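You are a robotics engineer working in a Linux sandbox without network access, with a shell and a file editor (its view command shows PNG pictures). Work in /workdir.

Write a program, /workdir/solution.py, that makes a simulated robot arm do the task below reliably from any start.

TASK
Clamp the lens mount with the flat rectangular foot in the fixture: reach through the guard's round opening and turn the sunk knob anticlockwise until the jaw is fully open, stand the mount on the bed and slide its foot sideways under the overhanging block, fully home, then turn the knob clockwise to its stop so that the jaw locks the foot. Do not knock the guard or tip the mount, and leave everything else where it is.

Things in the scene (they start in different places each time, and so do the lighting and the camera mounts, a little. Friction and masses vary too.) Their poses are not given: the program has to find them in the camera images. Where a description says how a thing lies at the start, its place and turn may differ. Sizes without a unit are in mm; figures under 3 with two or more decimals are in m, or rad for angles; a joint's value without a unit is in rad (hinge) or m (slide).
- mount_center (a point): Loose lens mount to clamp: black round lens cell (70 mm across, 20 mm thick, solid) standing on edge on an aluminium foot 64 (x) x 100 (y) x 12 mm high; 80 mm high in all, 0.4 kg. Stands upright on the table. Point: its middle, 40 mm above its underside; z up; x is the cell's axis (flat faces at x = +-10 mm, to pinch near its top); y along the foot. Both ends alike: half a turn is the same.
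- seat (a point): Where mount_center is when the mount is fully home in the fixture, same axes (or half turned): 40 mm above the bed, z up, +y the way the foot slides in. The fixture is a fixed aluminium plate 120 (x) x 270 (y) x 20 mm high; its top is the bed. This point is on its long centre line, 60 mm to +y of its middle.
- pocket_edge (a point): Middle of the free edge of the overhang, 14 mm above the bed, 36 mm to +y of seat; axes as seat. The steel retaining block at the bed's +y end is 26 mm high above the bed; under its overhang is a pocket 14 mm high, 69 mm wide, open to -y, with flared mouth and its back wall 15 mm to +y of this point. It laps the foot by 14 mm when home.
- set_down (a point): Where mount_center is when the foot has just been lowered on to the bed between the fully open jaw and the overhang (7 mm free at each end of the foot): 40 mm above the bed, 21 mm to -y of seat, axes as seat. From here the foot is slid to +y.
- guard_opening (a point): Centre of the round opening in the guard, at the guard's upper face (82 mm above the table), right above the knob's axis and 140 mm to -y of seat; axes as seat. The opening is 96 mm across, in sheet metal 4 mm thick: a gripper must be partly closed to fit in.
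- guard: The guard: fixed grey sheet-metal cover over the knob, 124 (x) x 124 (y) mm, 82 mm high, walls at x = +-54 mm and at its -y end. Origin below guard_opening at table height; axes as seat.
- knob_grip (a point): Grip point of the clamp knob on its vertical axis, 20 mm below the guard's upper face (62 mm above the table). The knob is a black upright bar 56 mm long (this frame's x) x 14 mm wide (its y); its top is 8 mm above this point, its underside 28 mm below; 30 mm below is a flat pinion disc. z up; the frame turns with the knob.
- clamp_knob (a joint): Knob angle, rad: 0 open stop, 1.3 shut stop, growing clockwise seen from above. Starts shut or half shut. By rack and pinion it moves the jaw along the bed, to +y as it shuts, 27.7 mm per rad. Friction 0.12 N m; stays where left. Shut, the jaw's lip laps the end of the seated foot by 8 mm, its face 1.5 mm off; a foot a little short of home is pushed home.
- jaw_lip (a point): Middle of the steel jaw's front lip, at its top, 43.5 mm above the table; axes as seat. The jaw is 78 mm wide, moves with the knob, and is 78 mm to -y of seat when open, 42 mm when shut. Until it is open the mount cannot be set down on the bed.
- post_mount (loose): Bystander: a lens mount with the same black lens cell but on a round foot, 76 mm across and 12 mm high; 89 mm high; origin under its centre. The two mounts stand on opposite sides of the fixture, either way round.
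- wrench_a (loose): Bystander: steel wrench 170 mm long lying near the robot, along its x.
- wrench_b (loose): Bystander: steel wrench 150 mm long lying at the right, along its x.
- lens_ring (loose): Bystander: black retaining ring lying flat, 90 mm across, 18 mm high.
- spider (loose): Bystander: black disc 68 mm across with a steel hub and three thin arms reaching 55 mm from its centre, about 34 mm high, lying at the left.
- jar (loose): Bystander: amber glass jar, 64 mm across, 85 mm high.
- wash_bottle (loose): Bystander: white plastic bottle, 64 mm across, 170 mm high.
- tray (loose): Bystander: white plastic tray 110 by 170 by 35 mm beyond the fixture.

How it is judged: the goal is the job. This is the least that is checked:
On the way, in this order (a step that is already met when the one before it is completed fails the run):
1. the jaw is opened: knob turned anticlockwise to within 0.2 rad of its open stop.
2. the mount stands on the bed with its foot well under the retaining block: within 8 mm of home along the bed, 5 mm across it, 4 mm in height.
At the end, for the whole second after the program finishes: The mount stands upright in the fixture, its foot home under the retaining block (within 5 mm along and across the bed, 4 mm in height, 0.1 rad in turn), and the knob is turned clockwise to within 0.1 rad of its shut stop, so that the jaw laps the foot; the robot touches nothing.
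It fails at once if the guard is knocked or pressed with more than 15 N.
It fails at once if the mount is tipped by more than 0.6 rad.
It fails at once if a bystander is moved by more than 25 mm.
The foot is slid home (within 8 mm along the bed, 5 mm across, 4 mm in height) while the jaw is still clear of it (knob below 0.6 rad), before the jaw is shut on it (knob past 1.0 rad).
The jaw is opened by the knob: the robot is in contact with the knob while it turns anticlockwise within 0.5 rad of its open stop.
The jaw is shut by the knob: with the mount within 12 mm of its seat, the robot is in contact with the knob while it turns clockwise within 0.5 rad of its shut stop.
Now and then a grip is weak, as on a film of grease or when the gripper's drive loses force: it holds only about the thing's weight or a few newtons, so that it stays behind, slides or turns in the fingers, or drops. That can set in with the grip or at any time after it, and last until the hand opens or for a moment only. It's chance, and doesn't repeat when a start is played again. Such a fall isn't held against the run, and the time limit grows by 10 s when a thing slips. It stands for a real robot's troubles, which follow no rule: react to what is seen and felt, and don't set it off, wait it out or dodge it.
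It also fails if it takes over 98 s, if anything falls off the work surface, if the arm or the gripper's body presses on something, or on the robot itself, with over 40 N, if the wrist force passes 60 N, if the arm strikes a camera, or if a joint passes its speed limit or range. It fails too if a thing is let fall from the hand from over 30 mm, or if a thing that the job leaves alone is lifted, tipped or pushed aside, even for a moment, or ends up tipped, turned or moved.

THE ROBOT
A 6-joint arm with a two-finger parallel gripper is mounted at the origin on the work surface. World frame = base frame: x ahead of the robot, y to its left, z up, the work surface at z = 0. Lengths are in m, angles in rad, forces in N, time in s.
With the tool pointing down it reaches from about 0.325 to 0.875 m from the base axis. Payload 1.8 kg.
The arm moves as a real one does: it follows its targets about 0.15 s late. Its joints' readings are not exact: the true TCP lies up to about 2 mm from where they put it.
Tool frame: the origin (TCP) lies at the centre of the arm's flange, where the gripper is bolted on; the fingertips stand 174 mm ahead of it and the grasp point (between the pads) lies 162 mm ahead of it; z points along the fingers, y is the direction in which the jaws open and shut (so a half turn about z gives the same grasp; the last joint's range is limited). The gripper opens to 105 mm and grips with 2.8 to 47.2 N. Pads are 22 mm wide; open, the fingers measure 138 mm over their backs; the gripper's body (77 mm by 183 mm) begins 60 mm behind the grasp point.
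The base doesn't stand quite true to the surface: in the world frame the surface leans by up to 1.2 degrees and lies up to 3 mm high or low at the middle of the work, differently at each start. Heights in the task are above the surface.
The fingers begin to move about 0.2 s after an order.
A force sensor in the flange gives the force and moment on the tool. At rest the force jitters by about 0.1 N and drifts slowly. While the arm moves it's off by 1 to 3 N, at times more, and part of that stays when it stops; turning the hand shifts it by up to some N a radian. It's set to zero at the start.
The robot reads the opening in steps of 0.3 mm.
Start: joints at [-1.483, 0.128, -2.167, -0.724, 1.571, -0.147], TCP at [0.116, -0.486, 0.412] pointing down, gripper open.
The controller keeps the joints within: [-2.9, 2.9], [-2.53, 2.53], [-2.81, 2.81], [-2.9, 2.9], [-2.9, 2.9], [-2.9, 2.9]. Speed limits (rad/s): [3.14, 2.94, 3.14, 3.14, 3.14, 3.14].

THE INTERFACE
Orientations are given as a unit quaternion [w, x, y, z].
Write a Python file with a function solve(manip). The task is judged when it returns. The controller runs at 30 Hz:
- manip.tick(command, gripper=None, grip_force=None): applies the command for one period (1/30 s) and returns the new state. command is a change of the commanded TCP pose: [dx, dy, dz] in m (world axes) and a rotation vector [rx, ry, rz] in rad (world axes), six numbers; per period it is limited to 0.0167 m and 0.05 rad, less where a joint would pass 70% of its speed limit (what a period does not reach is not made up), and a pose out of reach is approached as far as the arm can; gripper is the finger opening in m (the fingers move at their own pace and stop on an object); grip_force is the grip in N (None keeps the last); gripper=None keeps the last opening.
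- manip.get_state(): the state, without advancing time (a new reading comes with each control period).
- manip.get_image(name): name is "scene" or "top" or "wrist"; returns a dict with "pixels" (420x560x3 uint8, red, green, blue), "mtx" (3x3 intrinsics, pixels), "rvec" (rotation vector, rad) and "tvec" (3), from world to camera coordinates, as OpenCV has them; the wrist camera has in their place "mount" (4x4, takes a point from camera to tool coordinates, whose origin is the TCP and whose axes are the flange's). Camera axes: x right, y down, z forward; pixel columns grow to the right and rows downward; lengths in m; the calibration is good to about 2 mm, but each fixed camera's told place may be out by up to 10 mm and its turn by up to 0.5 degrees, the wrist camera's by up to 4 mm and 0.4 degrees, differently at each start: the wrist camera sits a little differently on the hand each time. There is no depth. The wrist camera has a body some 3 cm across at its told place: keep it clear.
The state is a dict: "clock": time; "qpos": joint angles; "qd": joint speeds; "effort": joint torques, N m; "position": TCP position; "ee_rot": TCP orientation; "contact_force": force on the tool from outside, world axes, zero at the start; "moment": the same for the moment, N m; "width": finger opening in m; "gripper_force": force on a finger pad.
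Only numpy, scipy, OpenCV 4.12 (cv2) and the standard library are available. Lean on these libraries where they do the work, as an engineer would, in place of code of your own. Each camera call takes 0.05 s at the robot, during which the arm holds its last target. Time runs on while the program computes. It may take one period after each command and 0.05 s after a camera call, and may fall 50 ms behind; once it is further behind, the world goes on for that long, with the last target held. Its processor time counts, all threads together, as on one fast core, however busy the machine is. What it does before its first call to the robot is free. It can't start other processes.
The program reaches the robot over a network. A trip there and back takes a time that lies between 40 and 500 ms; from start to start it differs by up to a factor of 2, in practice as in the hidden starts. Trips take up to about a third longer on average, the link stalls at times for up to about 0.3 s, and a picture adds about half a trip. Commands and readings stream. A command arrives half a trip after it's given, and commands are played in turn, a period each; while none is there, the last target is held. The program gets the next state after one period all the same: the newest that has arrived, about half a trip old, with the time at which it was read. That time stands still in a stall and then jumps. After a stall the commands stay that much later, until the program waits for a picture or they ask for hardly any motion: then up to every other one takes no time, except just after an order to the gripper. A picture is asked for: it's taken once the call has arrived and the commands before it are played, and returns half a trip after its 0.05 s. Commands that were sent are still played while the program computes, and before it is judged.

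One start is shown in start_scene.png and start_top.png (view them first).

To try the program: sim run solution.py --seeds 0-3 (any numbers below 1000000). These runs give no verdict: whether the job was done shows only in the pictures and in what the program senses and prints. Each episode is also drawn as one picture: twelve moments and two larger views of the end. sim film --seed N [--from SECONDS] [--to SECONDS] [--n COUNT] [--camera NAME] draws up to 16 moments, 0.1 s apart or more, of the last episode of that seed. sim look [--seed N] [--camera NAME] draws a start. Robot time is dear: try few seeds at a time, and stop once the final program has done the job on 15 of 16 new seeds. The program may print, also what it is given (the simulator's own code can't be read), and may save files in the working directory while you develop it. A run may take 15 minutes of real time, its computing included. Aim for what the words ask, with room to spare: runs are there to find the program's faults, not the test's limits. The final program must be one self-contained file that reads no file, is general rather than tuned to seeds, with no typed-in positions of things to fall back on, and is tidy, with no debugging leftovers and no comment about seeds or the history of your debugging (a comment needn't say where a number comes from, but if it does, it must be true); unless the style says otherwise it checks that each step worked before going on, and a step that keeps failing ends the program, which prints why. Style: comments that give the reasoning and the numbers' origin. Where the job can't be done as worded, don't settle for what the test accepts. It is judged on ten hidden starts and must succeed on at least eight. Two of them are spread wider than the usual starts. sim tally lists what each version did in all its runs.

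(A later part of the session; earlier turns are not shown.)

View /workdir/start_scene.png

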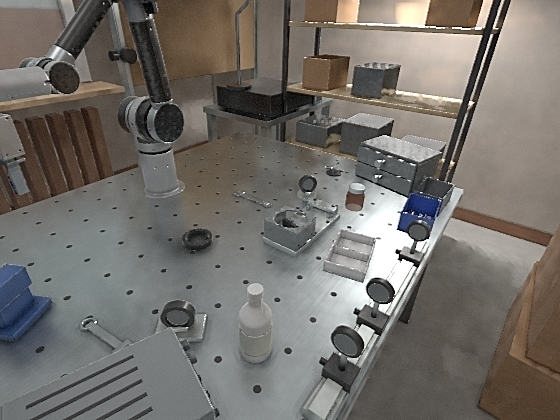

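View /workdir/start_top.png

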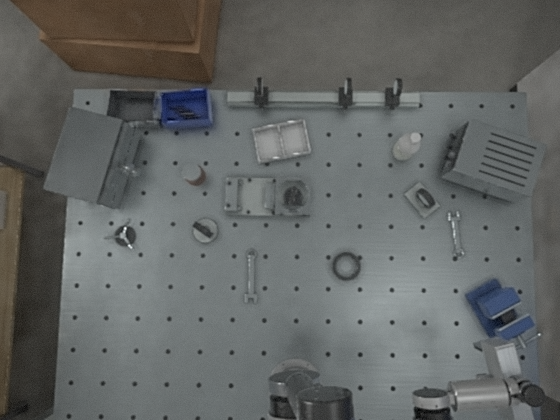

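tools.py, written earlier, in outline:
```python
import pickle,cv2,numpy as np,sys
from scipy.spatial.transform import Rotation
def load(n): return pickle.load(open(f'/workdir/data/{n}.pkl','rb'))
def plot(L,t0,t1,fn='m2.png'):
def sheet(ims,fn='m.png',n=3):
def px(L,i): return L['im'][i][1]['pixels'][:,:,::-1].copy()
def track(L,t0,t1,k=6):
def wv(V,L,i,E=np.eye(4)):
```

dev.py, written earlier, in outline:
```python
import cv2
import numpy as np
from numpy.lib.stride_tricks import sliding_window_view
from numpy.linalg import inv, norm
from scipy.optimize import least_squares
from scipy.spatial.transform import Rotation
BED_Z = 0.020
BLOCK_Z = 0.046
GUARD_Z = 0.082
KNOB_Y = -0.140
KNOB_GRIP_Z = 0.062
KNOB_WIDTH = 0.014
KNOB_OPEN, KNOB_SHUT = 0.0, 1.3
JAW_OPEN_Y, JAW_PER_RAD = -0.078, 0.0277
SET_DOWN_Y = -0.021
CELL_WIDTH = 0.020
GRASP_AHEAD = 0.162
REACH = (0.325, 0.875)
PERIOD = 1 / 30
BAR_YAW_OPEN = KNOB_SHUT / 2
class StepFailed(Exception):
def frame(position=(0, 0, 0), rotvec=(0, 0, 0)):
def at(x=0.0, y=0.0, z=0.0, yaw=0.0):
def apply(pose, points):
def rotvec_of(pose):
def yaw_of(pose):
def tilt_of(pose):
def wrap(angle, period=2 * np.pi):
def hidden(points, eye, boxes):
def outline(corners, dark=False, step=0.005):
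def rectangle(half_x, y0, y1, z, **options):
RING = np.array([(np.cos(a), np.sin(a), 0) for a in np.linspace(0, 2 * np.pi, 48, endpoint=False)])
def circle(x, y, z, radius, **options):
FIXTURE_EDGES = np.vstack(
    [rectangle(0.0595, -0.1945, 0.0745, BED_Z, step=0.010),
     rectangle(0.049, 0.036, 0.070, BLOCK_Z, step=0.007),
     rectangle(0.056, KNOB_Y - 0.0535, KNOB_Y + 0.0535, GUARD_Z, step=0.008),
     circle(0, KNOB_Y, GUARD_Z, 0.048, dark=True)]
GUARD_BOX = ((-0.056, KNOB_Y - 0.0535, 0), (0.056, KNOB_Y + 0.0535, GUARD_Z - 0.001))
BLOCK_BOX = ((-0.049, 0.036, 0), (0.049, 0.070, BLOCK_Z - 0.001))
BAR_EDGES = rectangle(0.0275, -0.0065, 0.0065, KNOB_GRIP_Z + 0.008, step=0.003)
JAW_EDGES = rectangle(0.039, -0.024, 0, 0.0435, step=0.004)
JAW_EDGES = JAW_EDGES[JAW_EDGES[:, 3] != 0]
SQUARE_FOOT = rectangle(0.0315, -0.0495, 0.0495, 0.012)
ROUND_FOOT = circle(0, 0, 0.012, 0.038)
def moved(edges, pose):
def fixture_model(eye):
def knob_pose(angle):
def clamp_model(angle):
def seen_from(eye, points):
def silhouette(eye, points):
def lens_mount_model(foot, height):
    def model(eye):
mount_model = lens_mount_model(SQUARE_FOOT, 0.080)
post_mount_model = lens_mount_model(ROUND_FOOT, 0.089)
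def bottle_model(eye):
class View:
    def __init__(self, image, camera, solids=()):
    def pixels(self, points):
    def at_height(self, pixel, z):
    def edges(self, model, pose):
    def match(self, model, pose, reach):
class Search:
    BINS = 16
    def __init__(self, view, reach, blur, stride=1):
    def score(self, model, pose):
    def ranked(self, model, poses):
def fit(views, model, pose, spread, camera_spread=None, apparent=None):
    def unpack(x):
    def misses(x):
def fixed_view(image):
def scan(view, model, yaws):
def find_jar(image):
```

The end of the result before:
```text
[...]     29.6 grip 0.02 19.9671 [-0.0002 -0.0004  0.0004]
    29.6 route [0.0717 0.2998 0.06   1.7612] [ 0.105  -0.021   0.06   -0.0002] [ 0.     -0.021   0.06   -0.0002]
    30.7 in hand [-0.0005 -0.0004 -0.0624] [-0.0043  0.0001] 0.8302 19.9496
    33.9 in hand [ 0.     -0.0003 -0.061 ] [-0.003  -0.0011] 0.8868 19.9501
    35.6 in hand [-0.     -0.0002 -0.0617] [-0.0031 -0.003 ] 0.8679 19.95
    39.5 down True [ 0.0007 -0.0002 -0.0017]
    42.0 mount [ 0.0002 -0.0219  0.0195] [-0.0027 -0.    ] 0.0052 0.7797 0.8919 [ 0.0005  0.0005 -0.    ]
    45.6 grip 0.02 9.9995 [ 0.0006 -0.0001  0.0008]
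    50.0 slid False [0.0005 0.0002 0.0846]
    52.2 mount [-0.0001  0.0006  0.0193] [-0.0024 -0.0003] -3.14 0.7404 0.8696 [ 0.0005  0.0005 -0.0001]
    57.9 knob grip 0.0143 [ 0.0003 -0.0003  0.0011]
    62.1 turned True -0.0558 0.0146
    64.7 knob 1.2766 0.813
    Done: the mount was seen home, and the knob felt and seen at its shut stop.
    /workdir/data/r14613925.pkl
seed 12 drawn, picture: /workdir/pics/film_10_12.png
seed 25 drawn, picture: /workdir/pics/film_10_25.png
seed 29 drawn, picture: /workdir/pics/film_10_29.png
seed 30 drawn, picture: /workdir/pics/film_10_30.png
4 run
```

```bash
cd /workdir; cat > t7.py <<'E'
from tools import *
import dev as V
from dev import *
np.set_printoptions(precision=4,suppress=True,linewidth=200)
def holes(L):
    obs=[]
    for i,(n,im,s) in enumerate(L['im']):
        if n!='wrist' or i==0 or s['width']<.1: continue
        g=cv2.cvtColor(im['pixels'],cv2.COLOR_RGB2GRAY); bg=cv2.medianBlur(g,61); v=wv(V,L,i)
        for c in cv2.findContours((g<0.72*bg).astype(np.uint8),cv2.RETR_EXTERNAL,cv2.CHAIN_APPROX_NONE)[0]:
            if len(c)<20: continue
            (u,w),(a,b),_=cv2.fitEllipse(c)
            if a>10 and abs(cv2.contourArea(c)/(np.pi*a*b/4)-1)<.03 and b<30 and a/b>.7 and 12<u<548 and 12<w<390:
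                p=v.at_height((u,w),0); G=np.round(p/.1)*.1
                if norm(p-G)<.012: obs.append((v,(u,w),G))
    def res(x):
        W=at(.5)@frame(x[:3],x[3:6])@at(-.5); E=frame(x[6:9],x[9:])
        return np.r_[np.concatenate([v.pixels(apply(inv(v.camera@E)@W,G[None]))[0]-u for v,u,G in obs]),x[6:9]/.002*.5,x[9:]/.004*.5]
    f=least_squares(res,np.zeros(12),loss='cauchy',f_scale=.7,x_scale=.001); x=f.x
    return at(.5)@frame(x[:3],x[3:6])@at(-.5),frame(x[6:9],x[9:]),np.median(abs(f.fun))
acc={}
for n in('r88686210','r14613065','r14614740','r14616040','r14613925'):
    L=load(n); F,E,su=survey(V,L); W,E2,r=holes(L); print(n,round(su,2),round(r,2),'normal in F',(inv(F)@W)[:2,2],'z',(inv(W)@F)[2,3].round(4),E[:3,3],E2[:3,3])
    l=inv(W)@F; F=W@at(*l[:2,3],0,yaw_of(l)); vs=[wv(V,L,i,E2) for i in range(2,7)]
    F=fit(vs,fixture_model,F,(.003,.003,1e-5,1e-5,1e-5,.01))[0]
    for v in vs:
        p,f,nn,_=v.match(fixture_model,F,3)
        for pp,ff in zip(p,f):
            w=apply(F,pp); d=apply(inv(F),v.at_height(ff,w[2]))-pp; eye=apply(inv(F),v.camera[:3,3])
            e=FIXTURE_EDGES[np.argmin(norm(FIXTURE_EDGES[:,:3]-pp,axis=1))]; out=np.array([e[4],-e[3],0])
            acc.setdefault((round(pp[2],3),e[6],e[6] and pp[2]<.03 and pp[1]<-.04),[]).append([d@out*1000,out[0]**2,out[1]**2,out[1],(pp-eye)@out/(eye-pp)[2],out[0]*np.sign(pp[0])*(e[6] and pp[2]<.06)])
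    top=fixed_view(L['im'][1][1]); M=scan(top,mount_model,HALF_TURN)[0][1]; print('  bottle',[(round(s,2),(inv(M)@p)[:2,3]) for s,p in scan(top,bottle_model,[0])[:2]])
for k in sorted(acc):
    A=np.array(acc[k]); print([float(x) for x in k],len(A),'hx hy dy dz xoff',least_squares(lambda x:np.r_[A[:,1:]@x-A[:,0],x*.05],np.zeros(5),loss='cauchy',f_scale=.4).x.round(2))
E
python3 t7.py; sim film --seed 25 --from 27 --to 34 --n 8
```

```text
r88686210 0.85 0.17 normal in F [ 0.0088 -0.0056] z -0.0004 [-0.0033 -0.0018 -0.0003] [-0.0029 -0.0016 -0.0002]
  bottle [(np.float64(0.75), array([-0.2253, -0.2274])), (np.float64(0.65), array([ 0.1941, -0.0294]))]
r14613065 0.84 0.14 normal in F [-0.0079 -0.0038] z -0.0012 [-0.001   0.0016  0.0011] [-0.0017  0.0023  0.0004]
  bottle [(np.float64(0.77), array([-0.113 ,  0.0475])), (np.float64(0.76), array([ 0.1457, -0.2664]))]
r14614740 0.84 0.22 normal in F [-0.0027 -0.0087] z -0.0012 [-0.0003  0.0002 -0.0005] [ 0.0002 -0.0009 -0.0002]
  bottle [(np.float64(0.81), array([-0.0967, -0.0928])), (np.float64(0.81), array([ 0.0165, -0.4201]))]
r14616040 0.85 0.17 normal in F [ 0.0051 -0.006 ] z -0.0 [-0.002  -0.0013 -0.0007] [-0.0019 -0.0012 -0.0002]
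  bottle [(np.float64(0.79), array([-0.2667, -0.3263])), (np.float64(0.6), array([ 0.1467, -0.1805]))]
r14613925 0.88 0.2 normal in F [-0.0034 -0.0057] z 0.0006 [-0.0024 -0.0017 -0.0014] [-0.002  -0.0018 -0.0002]
  bottle [(np.float64(0.77), array([-0.3568, -0.1431])), (np.float64(0.71), array([-0.4343, -0.1138]))]
[0.02, 0.0, 0.0] 728 hx hy dy dz xoff [-0.08 -0.05 -0.05 -1.11  0.  ]
[0.023, 1.0, 0.0] 360 hx hy dy dz xoff [-0.09  0.23 -0.35 -0.76 -0.02]
[0.023, 1.0, 1.0] 224 hx hy dy dz xoff [-0.11  0.11 -0.31 -0.88  0.03]
[0.046, 0.0, 0.0] 570 hx hy dy dz xoff [ 0.07 -0.22  0.07 -0.39  0.  ]
[0.049, 1.0, 0.0] 240 hx hy dy dz xoff [-0.1   0.46 -0.39 -0.93  0.01]
[0.082, 0.0, 0.0] 1143 hx hy dy dz xoff [-0.13  0.01 -0.01 -0.01  0.  ]
[0.082, 1.0, 0.0] 1495 hx hy dy dz xoff [ 0.36  0.52  0.17 -0.78  0.  ]
picture: /workdir/pics/part_0_25.png
```

```bash
cd /workdir; sim film --seed 12 --from 28 --to 31.5 --n 4; cat > t8.py <<'E'
from tools import *
import dev as V
from dev import *
L=load('r88337178'); v=fixed_view(L['im'][2][1]); I=cv2.resize(px(L,2),None,fx=5,fy=5,interpolation=cv2.INTER_CUBIC)
b=scan(fixed_view(L['im'][1][1]),bottle_model,[0])[0][1]; b=Search(v,12,.8).score(bottle_model,b)[1]
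for z in (0,.1,.124,.14,.17):
    cv2.polylines(I,[((v.pixels(apply(inv(v.camera)@b,RING*(.032 if z<.11 else .02)+(0,0,z)))+.5)*5).astype(np.int32)],True,(0,0,255))
u,w=(v.pixels(apply(inv(v.camera)@b,np.array([[0,0,.08]])))[0]*5).astype(int); cv2.imwrite('m.png',I[w-300:w+300,u-250:u+250])
track(load('r14613065'),27.5,32,5)
E
python3 t8.py; ls -t pics | head -2
```

View /workdir/m.png

```text
picture: /workdir/pics/part_1_12.png
27.62 [ 663.42 -207.98  108.19] [ 3.95 -2.12 13.44] [-1.08 -8.07 -0.31] 0.259 [ 2.74 -0.41 -0.8 ] 44.1 0.0
27.80 [ 663.42 -207.98  108.19] [ 1.75 -0.94  1.84] [ 0.79 -3.15 -0.23] 0.051 [ 2.29 -0.93  0.62] 44.1 0.0
27.95 [ 663.42 -207.98  108.01] [ 1.25 -0.48  1.49] [ 0.65 -3.26  0.01] 0.014 [ 2.67 -1.    0.37] 44.1 0.0
28.15 [ 663.43 -208.06  102.15] [ 0.53 -0.03  6.63] [ 1.21 -1.78  0.07] 0.005 [ 3.08 -0.97  0.54] 44.1 0.0
28.32 [ 663.46 -208.21   90.48] [ 0.4   0.17 18.21] [ 1.1  -2.    0.06] 0.026 [ 3.18 -1.17  0.79] 44.1 0.0
28.49 [ 663.49 -208.37   78.23] [ 1.59 -0.19 29.5 ] [-1.71 -8.5   0.06] 0.107 [ 2.54 -0.84  1.11] 44.1 0.0
28.63 [ 663.51 -208.47   70.89] [ 0.92  0.19 26.01] [-0.19 -4.97  0.07] 0.171 [ 2.73 -1.15  0.02] 44.1 0.0
28.80 [ 663.51 -208.48   70.19] [ 0.14  0.52 11.78] [ 1.6  -0.82  0.05] 0.151 [ 3.05 -1.13  1.33] 44.1 0.0
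28.97 [ 663.51 -208.48   70.19] [-0.03  0.6   2.32] [2.02 0.17 0.06] 0.069 [ 3.11 -1.02  0.44] 44.1 0.0
29.08 [ 663.51 -208.48   70.19] [0.06 0.56 0.44] [ 1.82 -0.3   0.06] 0.019 [ 2.74 -0.63  0.45] 44.1 0.0
29.08 [ 663.51 -208.48   70.19] [0.06 0.56 0.44] [ 1.82 -0.3   0.06] 0.019 [ 2.74 -0.63  0.45] 44.1 0.0
29.49 [ 663.51 -208.48   70.19] [0.3  0.44 0.69] [ 1.21 -1.52  0.38] 0.004 [ 3.12 -0.92 -0.55] 20.0 20.0
29.67 [ 663.51 -208.48   70.19] [0.3  0.44 0.69] [ 1.19 -1.5   0.38] 0.002 [ 2.77 -0.79 -0.13] 20.0 20.0
29.80 [ 663.51 -208.48   70.19] [0.3  0.44 0.69] [ 1.19 -1.5   0.39] 0.002 [ 2.7  -0.71 -0.28] 20.0 20.0
30.20 [ 663.48 -208.34   82.56] [  0.33   0.3  -11.68] [ 1.07 -1.52  0.39] 0.002 [ 3.04 -0.89 -0.13] 20.0 20.0
30.38 [ 663.41 -207.97  114.13] [  0.41  -0.07 -43.24] [ 0.77 -1.56  0.38] 0.002 [ 2.77 -0.85 -0.23] 20.0 20.0
30.49 [ 663.33 -207.55  150.73] [ -0.43  -0.1  -78.36] [2.29 2.72 0.37] 0.250 [ 2.57 -1.12 -3.97] 20.0 20.0
30.72 [ 663.27 -207.26  175.95] [ -2.48   0.51 -66.49] [3.83 6.84 0.37] 0.467 [ 3.12 -0.37 -3.86] 20.0 20.0
30.88 [ 663.26 -207.21  180.52] [ -2.99   0.69 -37.27] [3.26 5.61 0.38] 0.434 [ 3.93 -0.79 -4.57] 20.0 20.0
31.03 [ 663.26 -207.21  180.52] [ -2.54   0.5  -11.62] [2.07 2.85 0.38] 0.261 [ 3.01 -1.64 -2.25] 20.0 20.0
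31.21 [ 663.26 -207.21  180.52] [-1.19 -0.08 -1.57] [1.08 0.56 0.38] 0.049 [ 3.   -0.98 -2.7 ] 20.0 20.0
31.38 [ 663.26 -207.21  180.52] [-0.81 -0.25 -1.07] [1.45 1.4  0.38] 0.014 [ 2.65 -1.09 -3.27] 20.0 20.0
31.95 [ 662.53 -204.94  180.49] [ 0.71 -2.86  0.69] [ 0.44 -1.04 -3.67] 0.011 [ 2.52 -1.33 -3.07] 20.0 20.0
part_1_12.png
part_0_25.png
```

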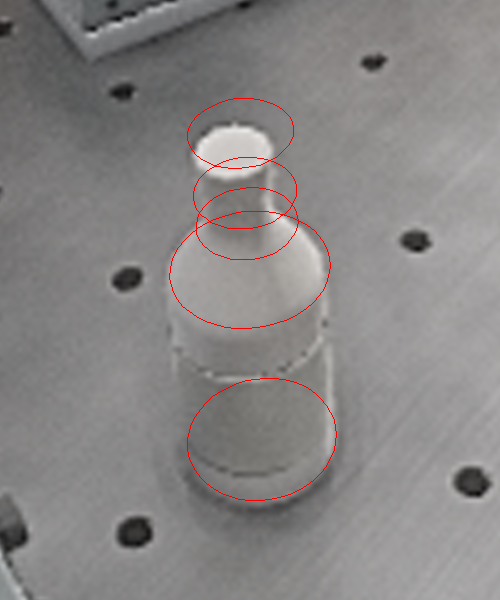

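View /workdir/pics/part_1_12.png

View /workdir/pics/part_0_25.png

```bash
cd /workdir; sed -n '/^class Job/,$p' rob.py; sim tally
```

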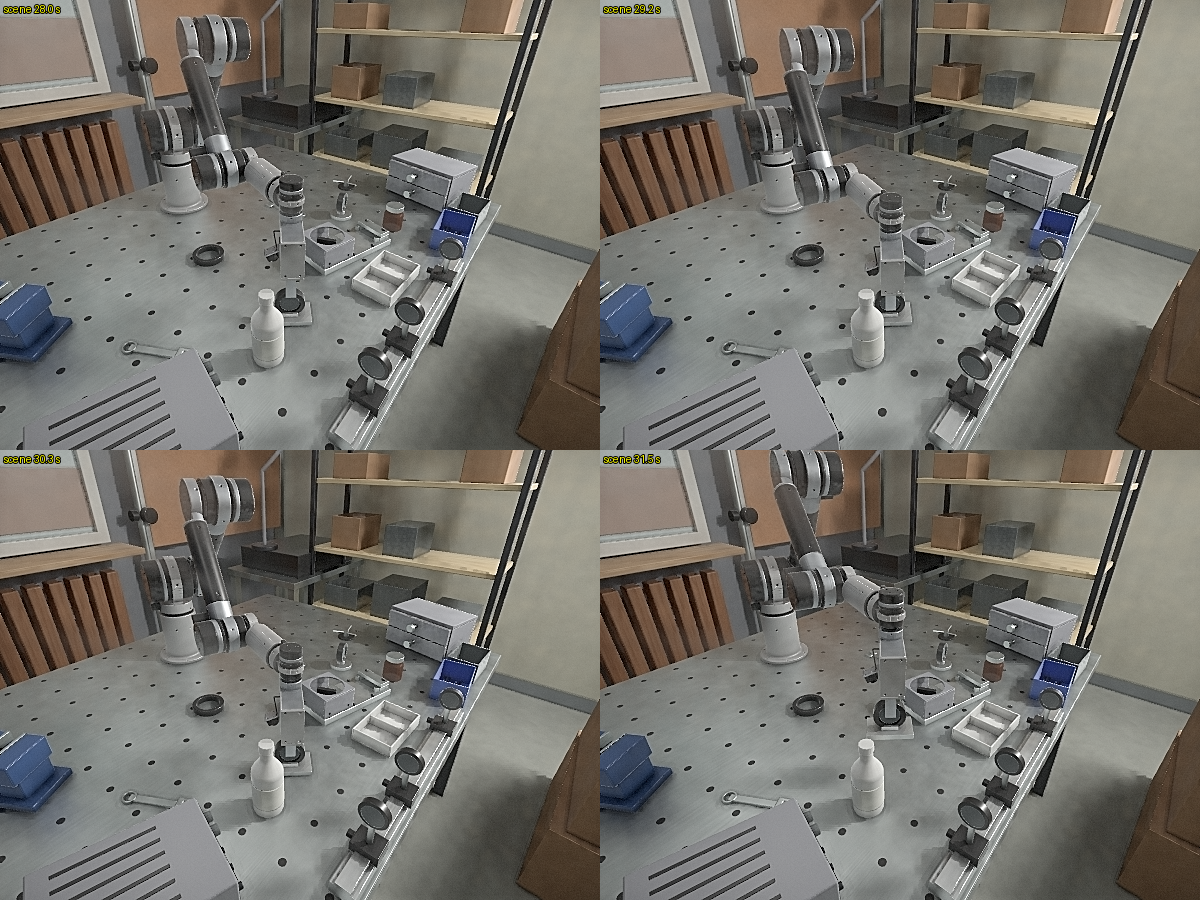

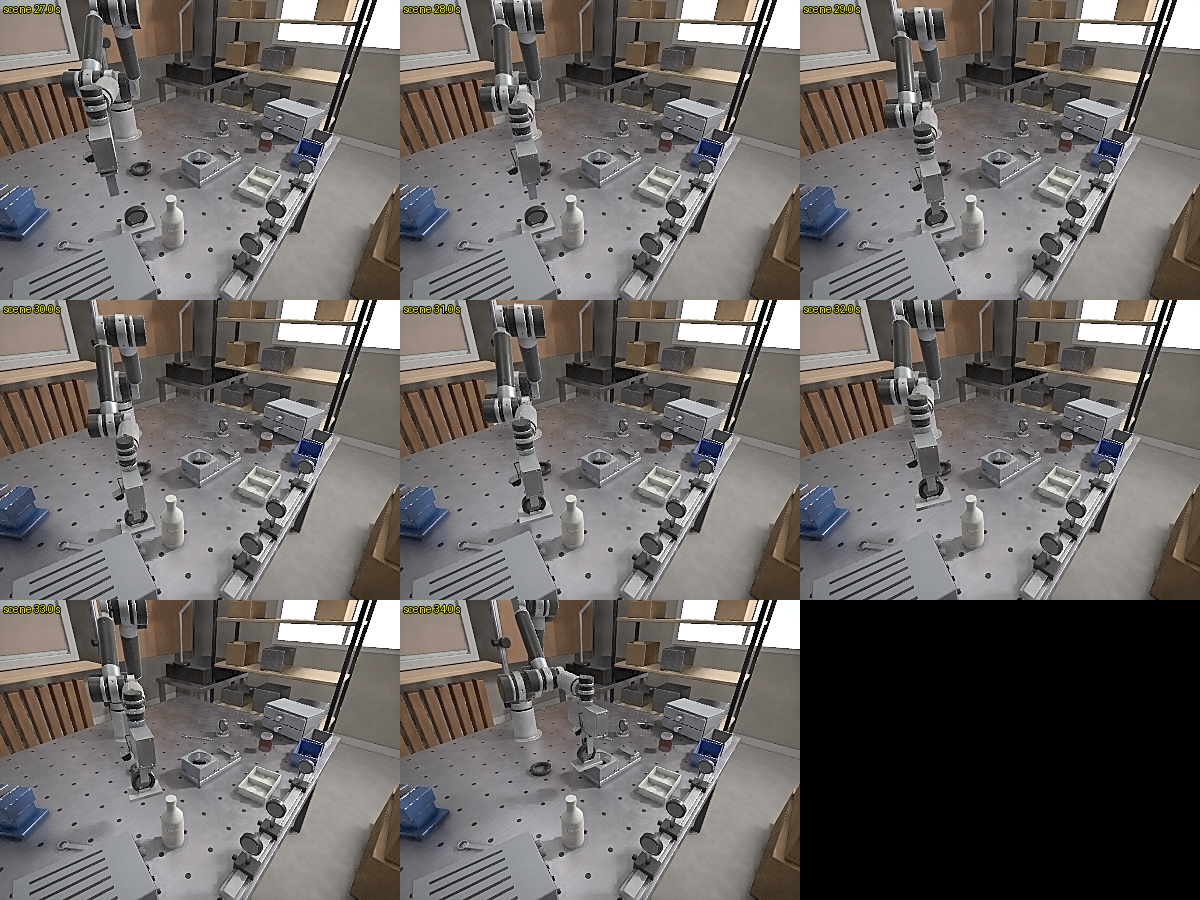

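```text
class Job:
    def __init__(self, manip):
        """Find everything roughly in the top view, while the arm is still out of it."""
        self.arm = Arm(manip)
        image = manip.get_image("top")
        top = fixed_view(image)
        fixtures = scan(top, fixture_model, np.arange(-np.pi, np.pi, 0.08))
        self.mount_guesses = [pose for _, pose in scan(top, mount_model, HALF_TURN)[:3]]
        if not fixtures or not self.mount_guesses:
            raise StepFailed("the top picture shows no fixture or no mount within reach")
        self.fixture = fixtures[0][1]
        self.posts = scan(top, post_mount_model, HALF_TURN)
        self.bottles = scan(top, bottle_model, [0])
        self.jars = find_jar(image)
        self.knob = self.mount_start = None

    def look_at_fixture(self, y, yaw, height, ahead):
        return self.arm.look((self.fixture @ at(y=y))[:3, 3], yaw_of(self.fixture) + yaw, height, ahead)

    def survey(self):
        """Fix the fixture's pose, with the table's lean, and the wrist camera's seat.

        An error in the camera's seat turns with the hand while the fixture does not, so
        views from three headings tell the two apart.
        """
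        for _ in range(2):
            views, apparent = [], []
            # Framed so that the whole fixture shows between the fingers.
            for stance in ((-0.07, -1.1, 0.25, 0.0), (-0.05, 1.3, 0.22, 0.0), (-0.07, 0.1, 0.18, 0.04)):
                views.append(self.look_at_fixture(*stance))
                turned = [self.fixture @ at(yaw=a) for a in np.arange(-0.1, 0.11, 0.02)]
                self.fixture = Search(views[-1], 40, 1.2).ranked(fixture_model, turned)[0][1]
                apparent.append(self.fixture)
            # The spreads of height, lean and camera seat follow the stated tolerances.
            pose, error, support = fit(views, fixture_model, self.fixture, (0.01, 0.01, 0.003, 0.012, 0.012, 0.03),
                                       (0.002,) * 3 + (0.004,) * 3, apparent)
            DBG("survey", pose[:3, 3], pose[:2, 2], yaw_of(pose), error[:3, 3], rotvec_of(error), support)
            if support > 0.65:  # True fits were seen to reach over 0.75, a false one 0.54.
                self.fixture, self.arm.camera = pose, self.arm.camera @ error
                return
        raise StepFailed("the fixture is not recognised in the wrist pictures")

    # ------------------------------------------------------------ the knob

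    def read_knob(self, yaw):
        """Read the knob's angle off bar and jaw, to about 0.06 rad, looking down into the opening."""
        angles = np.arange(KNOB_OPEN - 0.12, KNOB_SHUT + 0.13, 0.02)
        for heading in (yaw, yaw + 0.5):
            search = Search(self.look_at_fixture(KNOB_Y + 0.02, heading, CLEAR_Z, 0.055), 1, 0.8)
            scores = np.array([search.score(clamp_model(a), self.fixture)[0] for a in angles])
            peak = abs(angles - angles[scores.argmax()]) < 0.15
            self.knob = np.average(angles[peak], weights=np.exp(20 * scores[peak]))
            DBG("knob", self.knob, scores.max())
            if scores.max() > 0.3:
                return
        raise StepFailed("the knob is not recognised in the wrist pictures")

    def wind_knob(self, stop):
        """Reach in, grip the bar and turn it. Returns whether the stop was felt where it should be."""
        arm = self.arm
        sense = 1 if stop == KNOB_SHUT else -1
        halfway = self.fixture @ knob_pose(KNOB_SHUT / 2)
        flip = inv(halfway) @ either_way(halfway, 0)

        def hand(angle, z=KNOB_GRIP_Z):
            return self.fixture @ knob_pose(angle) @ flip @ at(z=z)

        arm.order(KNOB_OPENING)
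        if not arm.go(hand(self.knob, GUARD_Z + 0.026)):
            raise StepFailed("the knob is out of reach")
        arm.fingers(KNOB_OPENING)
        if arm.move(hand(self.knob), speed=0.04, stop=arm.force_guard(6)):
            return False
        arm.fingers(0, KNOB_FORCE)
        DBG("knob grip", arm.state["width"], (inv(hand(self.knob)) @ arm.hand)[:3, 3])
        # In a weak grip the bar stays behind and prises the fingers apart, towards the guard.
        strained = arm.force_guard(35)
        near = stop - sense * np.clip(sense * (stop - self.knob), 0.05, 0.08)
        if arm.feel(hand(near), lambda: strained() or not arm.holds(KNOB_WIDTH), turn_rate=0.6):
            return False
        running = arm.state["moment"][2]
        felt = arm.feel(hand(stop + sense * 0.06), lambda: sense * (arm.state["moment"][2] - running) > 0.2,
                        turn_rate=0.15, eased=False)
        arm.wait(LAG)
        short = sense * yaw_of(inv(hand(stop)) @ arm.hand)
        DBG("turned", felt, short, arm.state["width"])
        return felt and short < 0.03

    def turn_knob(self, stop):
        """Turn the knob until it is both felt and seen to be at a stop."""
        for _ in range(4):
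            felt = self.wind_knob(stop)
            self.arm.fingers(KNOB_OPENING)
            self.arm.rise(CLEAR_Z)
            # The fingers open wide for the picture, so they must be out of the guard first.
            self.arm.wait(1.5, lambda: self.arm.hand[2, 3] > GUARD_Z + 0.025)
            self.read_knob(0.6 * (BAR_YAW_OPEN - stop))
            if felt and abs(stop - self.knob) < 0.15:
                return
            print(f"The knob reads {self.knob:.2f} rad and its stop was {'' if felt else 'not '}felt: once more.")
        raise StepFailed("the knob does not reach its stop")

    # ------------------------------------------------------------ the mount
    # Its poses are in the fixture's frame.

    def pinch(self, mount):
        """The hand's pose on the cell, whichever way round is the lesser turn from here."""
        return either_way(self.fixture @ mount @ at(z=PINCH_Z, yaw=np.pi / 2), twist_of(self.arm.target))

    def look_at_mount(self, mount, height, turn=0.0):
        view = self.arm.look((self.fixture @ mount)[:3, 3], yaw_of(self.pinch(mount)) + turn, height, 0.04)
        view.solids.append((self.fixture, (GUARD_BOX, BLOCK_BOX)))
        return view

    def find_mount(self, guess):
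        """The mount's pose, if it is within some 70 mm of the guess, else None."""
        at_bed = norm(guess[:2, 3]) < 0.05
        height = CLEAR_Z + 0.01 if at_bed else TRAVEL_Z
        self.arm.rise(height)
        view = self.look_at_mount(guess, height)
        # Against the fixture as seen in the same picture, the arm's own errors drop out.
        ground = fit([view], fixture_model, self.fixture, (0.001,) * 6)[0] if at_bed else self.fixture
        search = Search(view, 90, 1.5, 2)

        def best(views, poses, count, spread):
            hits = search.ranked(mount_model, [ground @ pose for pose in poses])[:count]
            pose, _, support = max((fit(views, mount_model, pose, spread) for _, pose in hits), key=lambda f: f[2])
            DBG("mount", (inv(ground) @ pose)[:3, 3], (inv(ground) @ pose)[:2, 2], yaw_of(inv(ground) @ pose), hits[0][0], support, (inv(self.fixture) @ ground)[:3, 3])
            return inv(ground) @ pose, support

        x, y = guess[:2, 3]
        mount, support = best([view], [at(x, y, z, yaw) for z in (0, BED_Z) for yaw in HALF_TURN],
                              4, (0.01, 0.01, 0.001, 0.003, 0.003, 0.05))
        if support > 0.75:
            return mount
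        # After a fall it may lean on something, and its height then takes a second view.
        views = [view, self.look_at_mount(mount, TRAVEL_Z, -np.sign(twist_of(self.arm.target)))]
        leans = [frame(rotvec=(a, b, 0)) for a in (-0.25, 0, 0.25) for b in (-0.3, 0, 0.3)]
        mount, support = best(views, [at(x, y, z, yaw) @ lean for z in (0.008, 0.028)
                                      for yaw in HALF_TURN for lean in leans], 12, (0.01,) * 3 + (0.15,) * 3)
        return mount if support > 0.6 else None

    def grip_mount(self, mount):
        arm, hand = self.arm, self.pinch(mount)
        arm.order(MOUNT_OPENING)
        # Turn up here, where the gripper's body is above the bottle.
        arm.move(at(z=(arm.target - hand)[2, 3] - 0.02) @ hand)
        if not arm.go(hand @ at(z=0.038)):
            raise StepFailed("the mount is out of reach")
        if arm.move(hand, speed=0.05, stop=arm.force_guard(6)):
            return False
        arm.wait(0.15)
        arm.fingers(0, SLIDE_FORCE if in_line(mount) else CARRY_FORCE)
        DBG("grip", arm.state["width"], arm.state["gripper_force"], (inv(hand) @ arm.hand)[:3, 3])
        return arm.holds(CELL_WIDTH)

    def in_hand(self, held):
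        """The mount's pose in the hand, given where it was, or None if it is gone.

        Between flat pads it can only slide along them and swing about the pinch.
        """
        arm = self.arm
        view = arm.view()
        if not arm.holds(CELL_WIDTH):
            return None
        spread = (0.001, 0.004, 0.004, 0.008, 0.004, 0.004)
        pose, _, support = fit([view], mount_model, arm.hand @ held, spread)
        DBG("in hand", (inv(arm.hand) @ pose)[:3, 3], (inv(arm.hand) @ pose)[:2, 2], support, arm.state["gripper_force"])
        if support < 0.7:
            slips = [frame((x, 0, z), (0, swing, 0)) for x in (-0.005, 0, 0.005)
                     for z in np.arange(-0.024, 0.005, 0.004) for swing in np.arange(-0.3, 0.31, 0.1)]
            hits = Search(view, 3, 1.2).ranked(mount_model, [arm.hand @ slip @ held for slip in slips])
            # It hangs below the pinch, so of equally good fits the more upright is the likelier.
            pose, _, support = max((fit([view], mount_model, guess, spread)
                                    for guess in [pose] + [hit[1] for hit in hits[:8]]),
                                   key=lambda f: f[2] - 0.5 * tilt_of(f[0]))
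            DBG("in hand 2", (inv(arm.hand) @ pose)[:3, 3], (inv(arm.hand) @ pose)[:2, 2], support)
        seen = inv(arm.hand) @ pose
        # Less than this is the noise of a single picture.
        slipped = norm((seen - held)[:3, 3]) > 0.004 or tilt_of(inv(held) @ seen) > 0.07
        return seen if slipped and support > 0.55 else held

    def set_down(self, place, held):
        """Lower the mount from above a place until the ground takes its weight."""
        arm = self.arm
        for _ in range(3):
            above = arm.target
            down = self.fixture @ place @ inv(held)
            early = arm.feel(at(z=0.005) @ down, arm.force_guard(6), speed=0.035)
            if not early:
                met = arm.feel(at(z=-0.005) @ down, arm.force_guard(2.5), speed=0.005, eased=False)
                DBG("down", met, (inv(down) @ arm.hand)[:3, 3])
                return
            # Either it has slid down in the fingers and stands, or the foot has met an edge.
            held = self.in_hand(held)
            if held is None or (inv(self.fixture @ place) @ arm.hand @ held)[2, 3] < 0.005:
                return
            arm.go(above)
            arm.go(self.fixture @ place @ at(z=0.04) @ inv(held))
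        raise StepFailed("something is in the way of the foot")

    def tall_bystanders(self):
        """Rows of (possible places, radius, height) for the things a low route could meet."""
        to_fixture = inv(self.fixture)

        def likely(hits):
            # Matches on the fixture or the mount are false. Of the rest, the best one's
            # close rivals are kept clear of too.
            hits = [(score, (to_fixture @ pose)[:3, 3]) for score, pose in hits]
            hits = [(score, place) for score, place in hits if norm(place - self.mount_start[:3, 3]) > 0.07
                    and np.any(abs(place[:2] - (0, -0.06)) > (0.06, 0.135))]
            return [place for score, place in hits if score > max(0.45, hits[0][0] - 0.12)]

        return [(likely(self.posts), 0.038, 0.089), (likely(self.bottles), 0.032, 0.170),
                ([apply(to_fixture, place) for place in self.jars], 0.032, 0.085)]

    def carry(self, mount):
        """Take the gripped mount to the set-down place. Returns where to look for it next."""
        arm = self.arm
        to_fixture = inv(self.fixture)
        gripped = held = inv(arm.target) @ self.fixture @ mount
        turn = turn_between(arm.target, self.pinch(at(y=SET_DOWN_Y)))
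        route = plan_carry(mount, turn, to_fixture[:3, 3], self.tall_bystanders())
        DBG("route", *[np.r_[p[:3, 3], yaw_of(p)] for p in route])
        # The planned turn is only as level as the mount stood: end square to the bed.
        route[-1] = route[-1] @ at(yaw=-wrap(yaw_of(route[-1]), np.pi))
        for corner in route:
            bumped = arm.force_guard(25)
            cut_short = arm.feel(self.fixture @ corner @ inv(held),
                                 lambda: bumped() or not arm.holds(CELL_WIDTH), speed=0.15)
            below = to_fixture @ arm.hand @ held
            if cut_short and arm.holds(CELL_WIDTH):
                raise StepFailed("the mount has run into something")
            held = self.in_hand(held)
            if held is None:
                print("The mount has slipped out of the fingers.")
                return at(*below[:2, 3], 0, yaw_of(below))
            if corner is route[0] and norm((held - gripped)[:3, 3]) > 0.008 and tilt_of(mount) < 0.06:
                print("The mount slides in the fingers: putting it back for a new grip.")
                self.set_down(mount, held)
                return mount
        place = at(0, SET_DOWN_Y, BED_Z, yaw_of(route[-1]))
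        self.set_down(place, held)
        return place

    def slide_home(self, mount):
        """Slide the gripped mount along the bed to the pocket's back wall. Returns where to look next."""
        arm = self.arm

        def hand(y):
            return self.pinch(at(0, y, mount[2, 3]))

        jammed = arm.force_guard(20)
        arm.move(hand(mount[1, 3]), speed=0.01, turn_rate=0.15, stop=jammed)
        if not arm.feel(hand(max(mount[1, 3], -0.003)), jammed, speed=0.012):
            along, running = self.fixture[:3, 1], arm.state["contact_force"]
            met = arm.feel(hand(0.0035), lambda: (running - arm.state["contact_force"]) @ along > 5,
                           speed=0.004, eased=False)
            DBG("slid", met, (inv(self.fixture) @ arm.hand)[:3, 3])
        return at(z=BED_Z)

    def seat_mount(self):
        """Look where the mount is and do what that calls for, until it is seen to be home."""
        found = (self.find_mount(inv(self.fixture) @ guess) for guess in self.mount_guesses)
        mount = next((pose for pose in found if pose is not None), None)
        if mount is None:
            raise StepFailed("the mount with the rectangular foot is not found")
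        self.mount_start = mount
        for _ in range(7):
            if self.grip_mount(mount):
                mount = self.slide_home(mount) if in_line(mount) else self.carry(mount)
            # Letting go also lets the foot settle flat before it is slid into the 2 mm of headroom.
            self.arm.fingers(MOUNT_OPENING)
            mount = self.find_mount(mount)
            if mount is None:
                raise StepFailed("the mount is not seen standing where it left the hand")
            if in_line(mount) and mount[1, 3] > -0.002:
                return
        raise StepFailed("the mount does not go home")


def in_line(mount):
    """Whether the mount stands on the bed, straight enough for the pocket's flared mouth."""
    x, y, z = mount[:3, 3]
    return (abs(x) < 0.006 and -0.032 < y < 0.005 and abs(z - BED_Z) < 0.005
            and abs(wrap(yaw_of(mount), np.pi)) < 0.1 and tilt_of(mount) < 0.06)


def solve(manip):
    try:
        job = Job(manip)
        job.survey()
        job.read_knob(0.0)
        job.turn_knob(KNOB_OPEN)
        job.seat_mount()
        job.turn_knob(KNOB_SHUT)
        print("Done: the mount was seen home, and the knob felt and seen at its shut stop.")
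    except StepFailed as reason:
        print(f"Stopped: {reason}.")
version 1, probe0.py: 1 runs, on seeds 1; peak wrist force 0 N, highest fall 0 mm, largest shift of a thing to be left alone 0 mm
version 2, probe1.py: 1 runs, on seeds 1; peak wrist force 1 N, highest fall 0 mm, largest shift of a thing to be left alone 0 mm
version 3, dev.py: 2 runs, on seeds 0,2; peak wrist force 25 N, highest fall 0 mm, largest shift of a thing to be left alone 0 mm
version 4, dev.py: 2 runs, on seeds 0,5; peak wrist force 15 N, highest fall 1 mm, largest shift of a thing to be left alone 0 mm
version 5, dev.py: 4 runs, on seeds 12,25,29-30; peak wrist force 22 N, highest fall 0 mm, largest shift of a thing to be left alone 0 mm
The program as it stands hasn't run.
```

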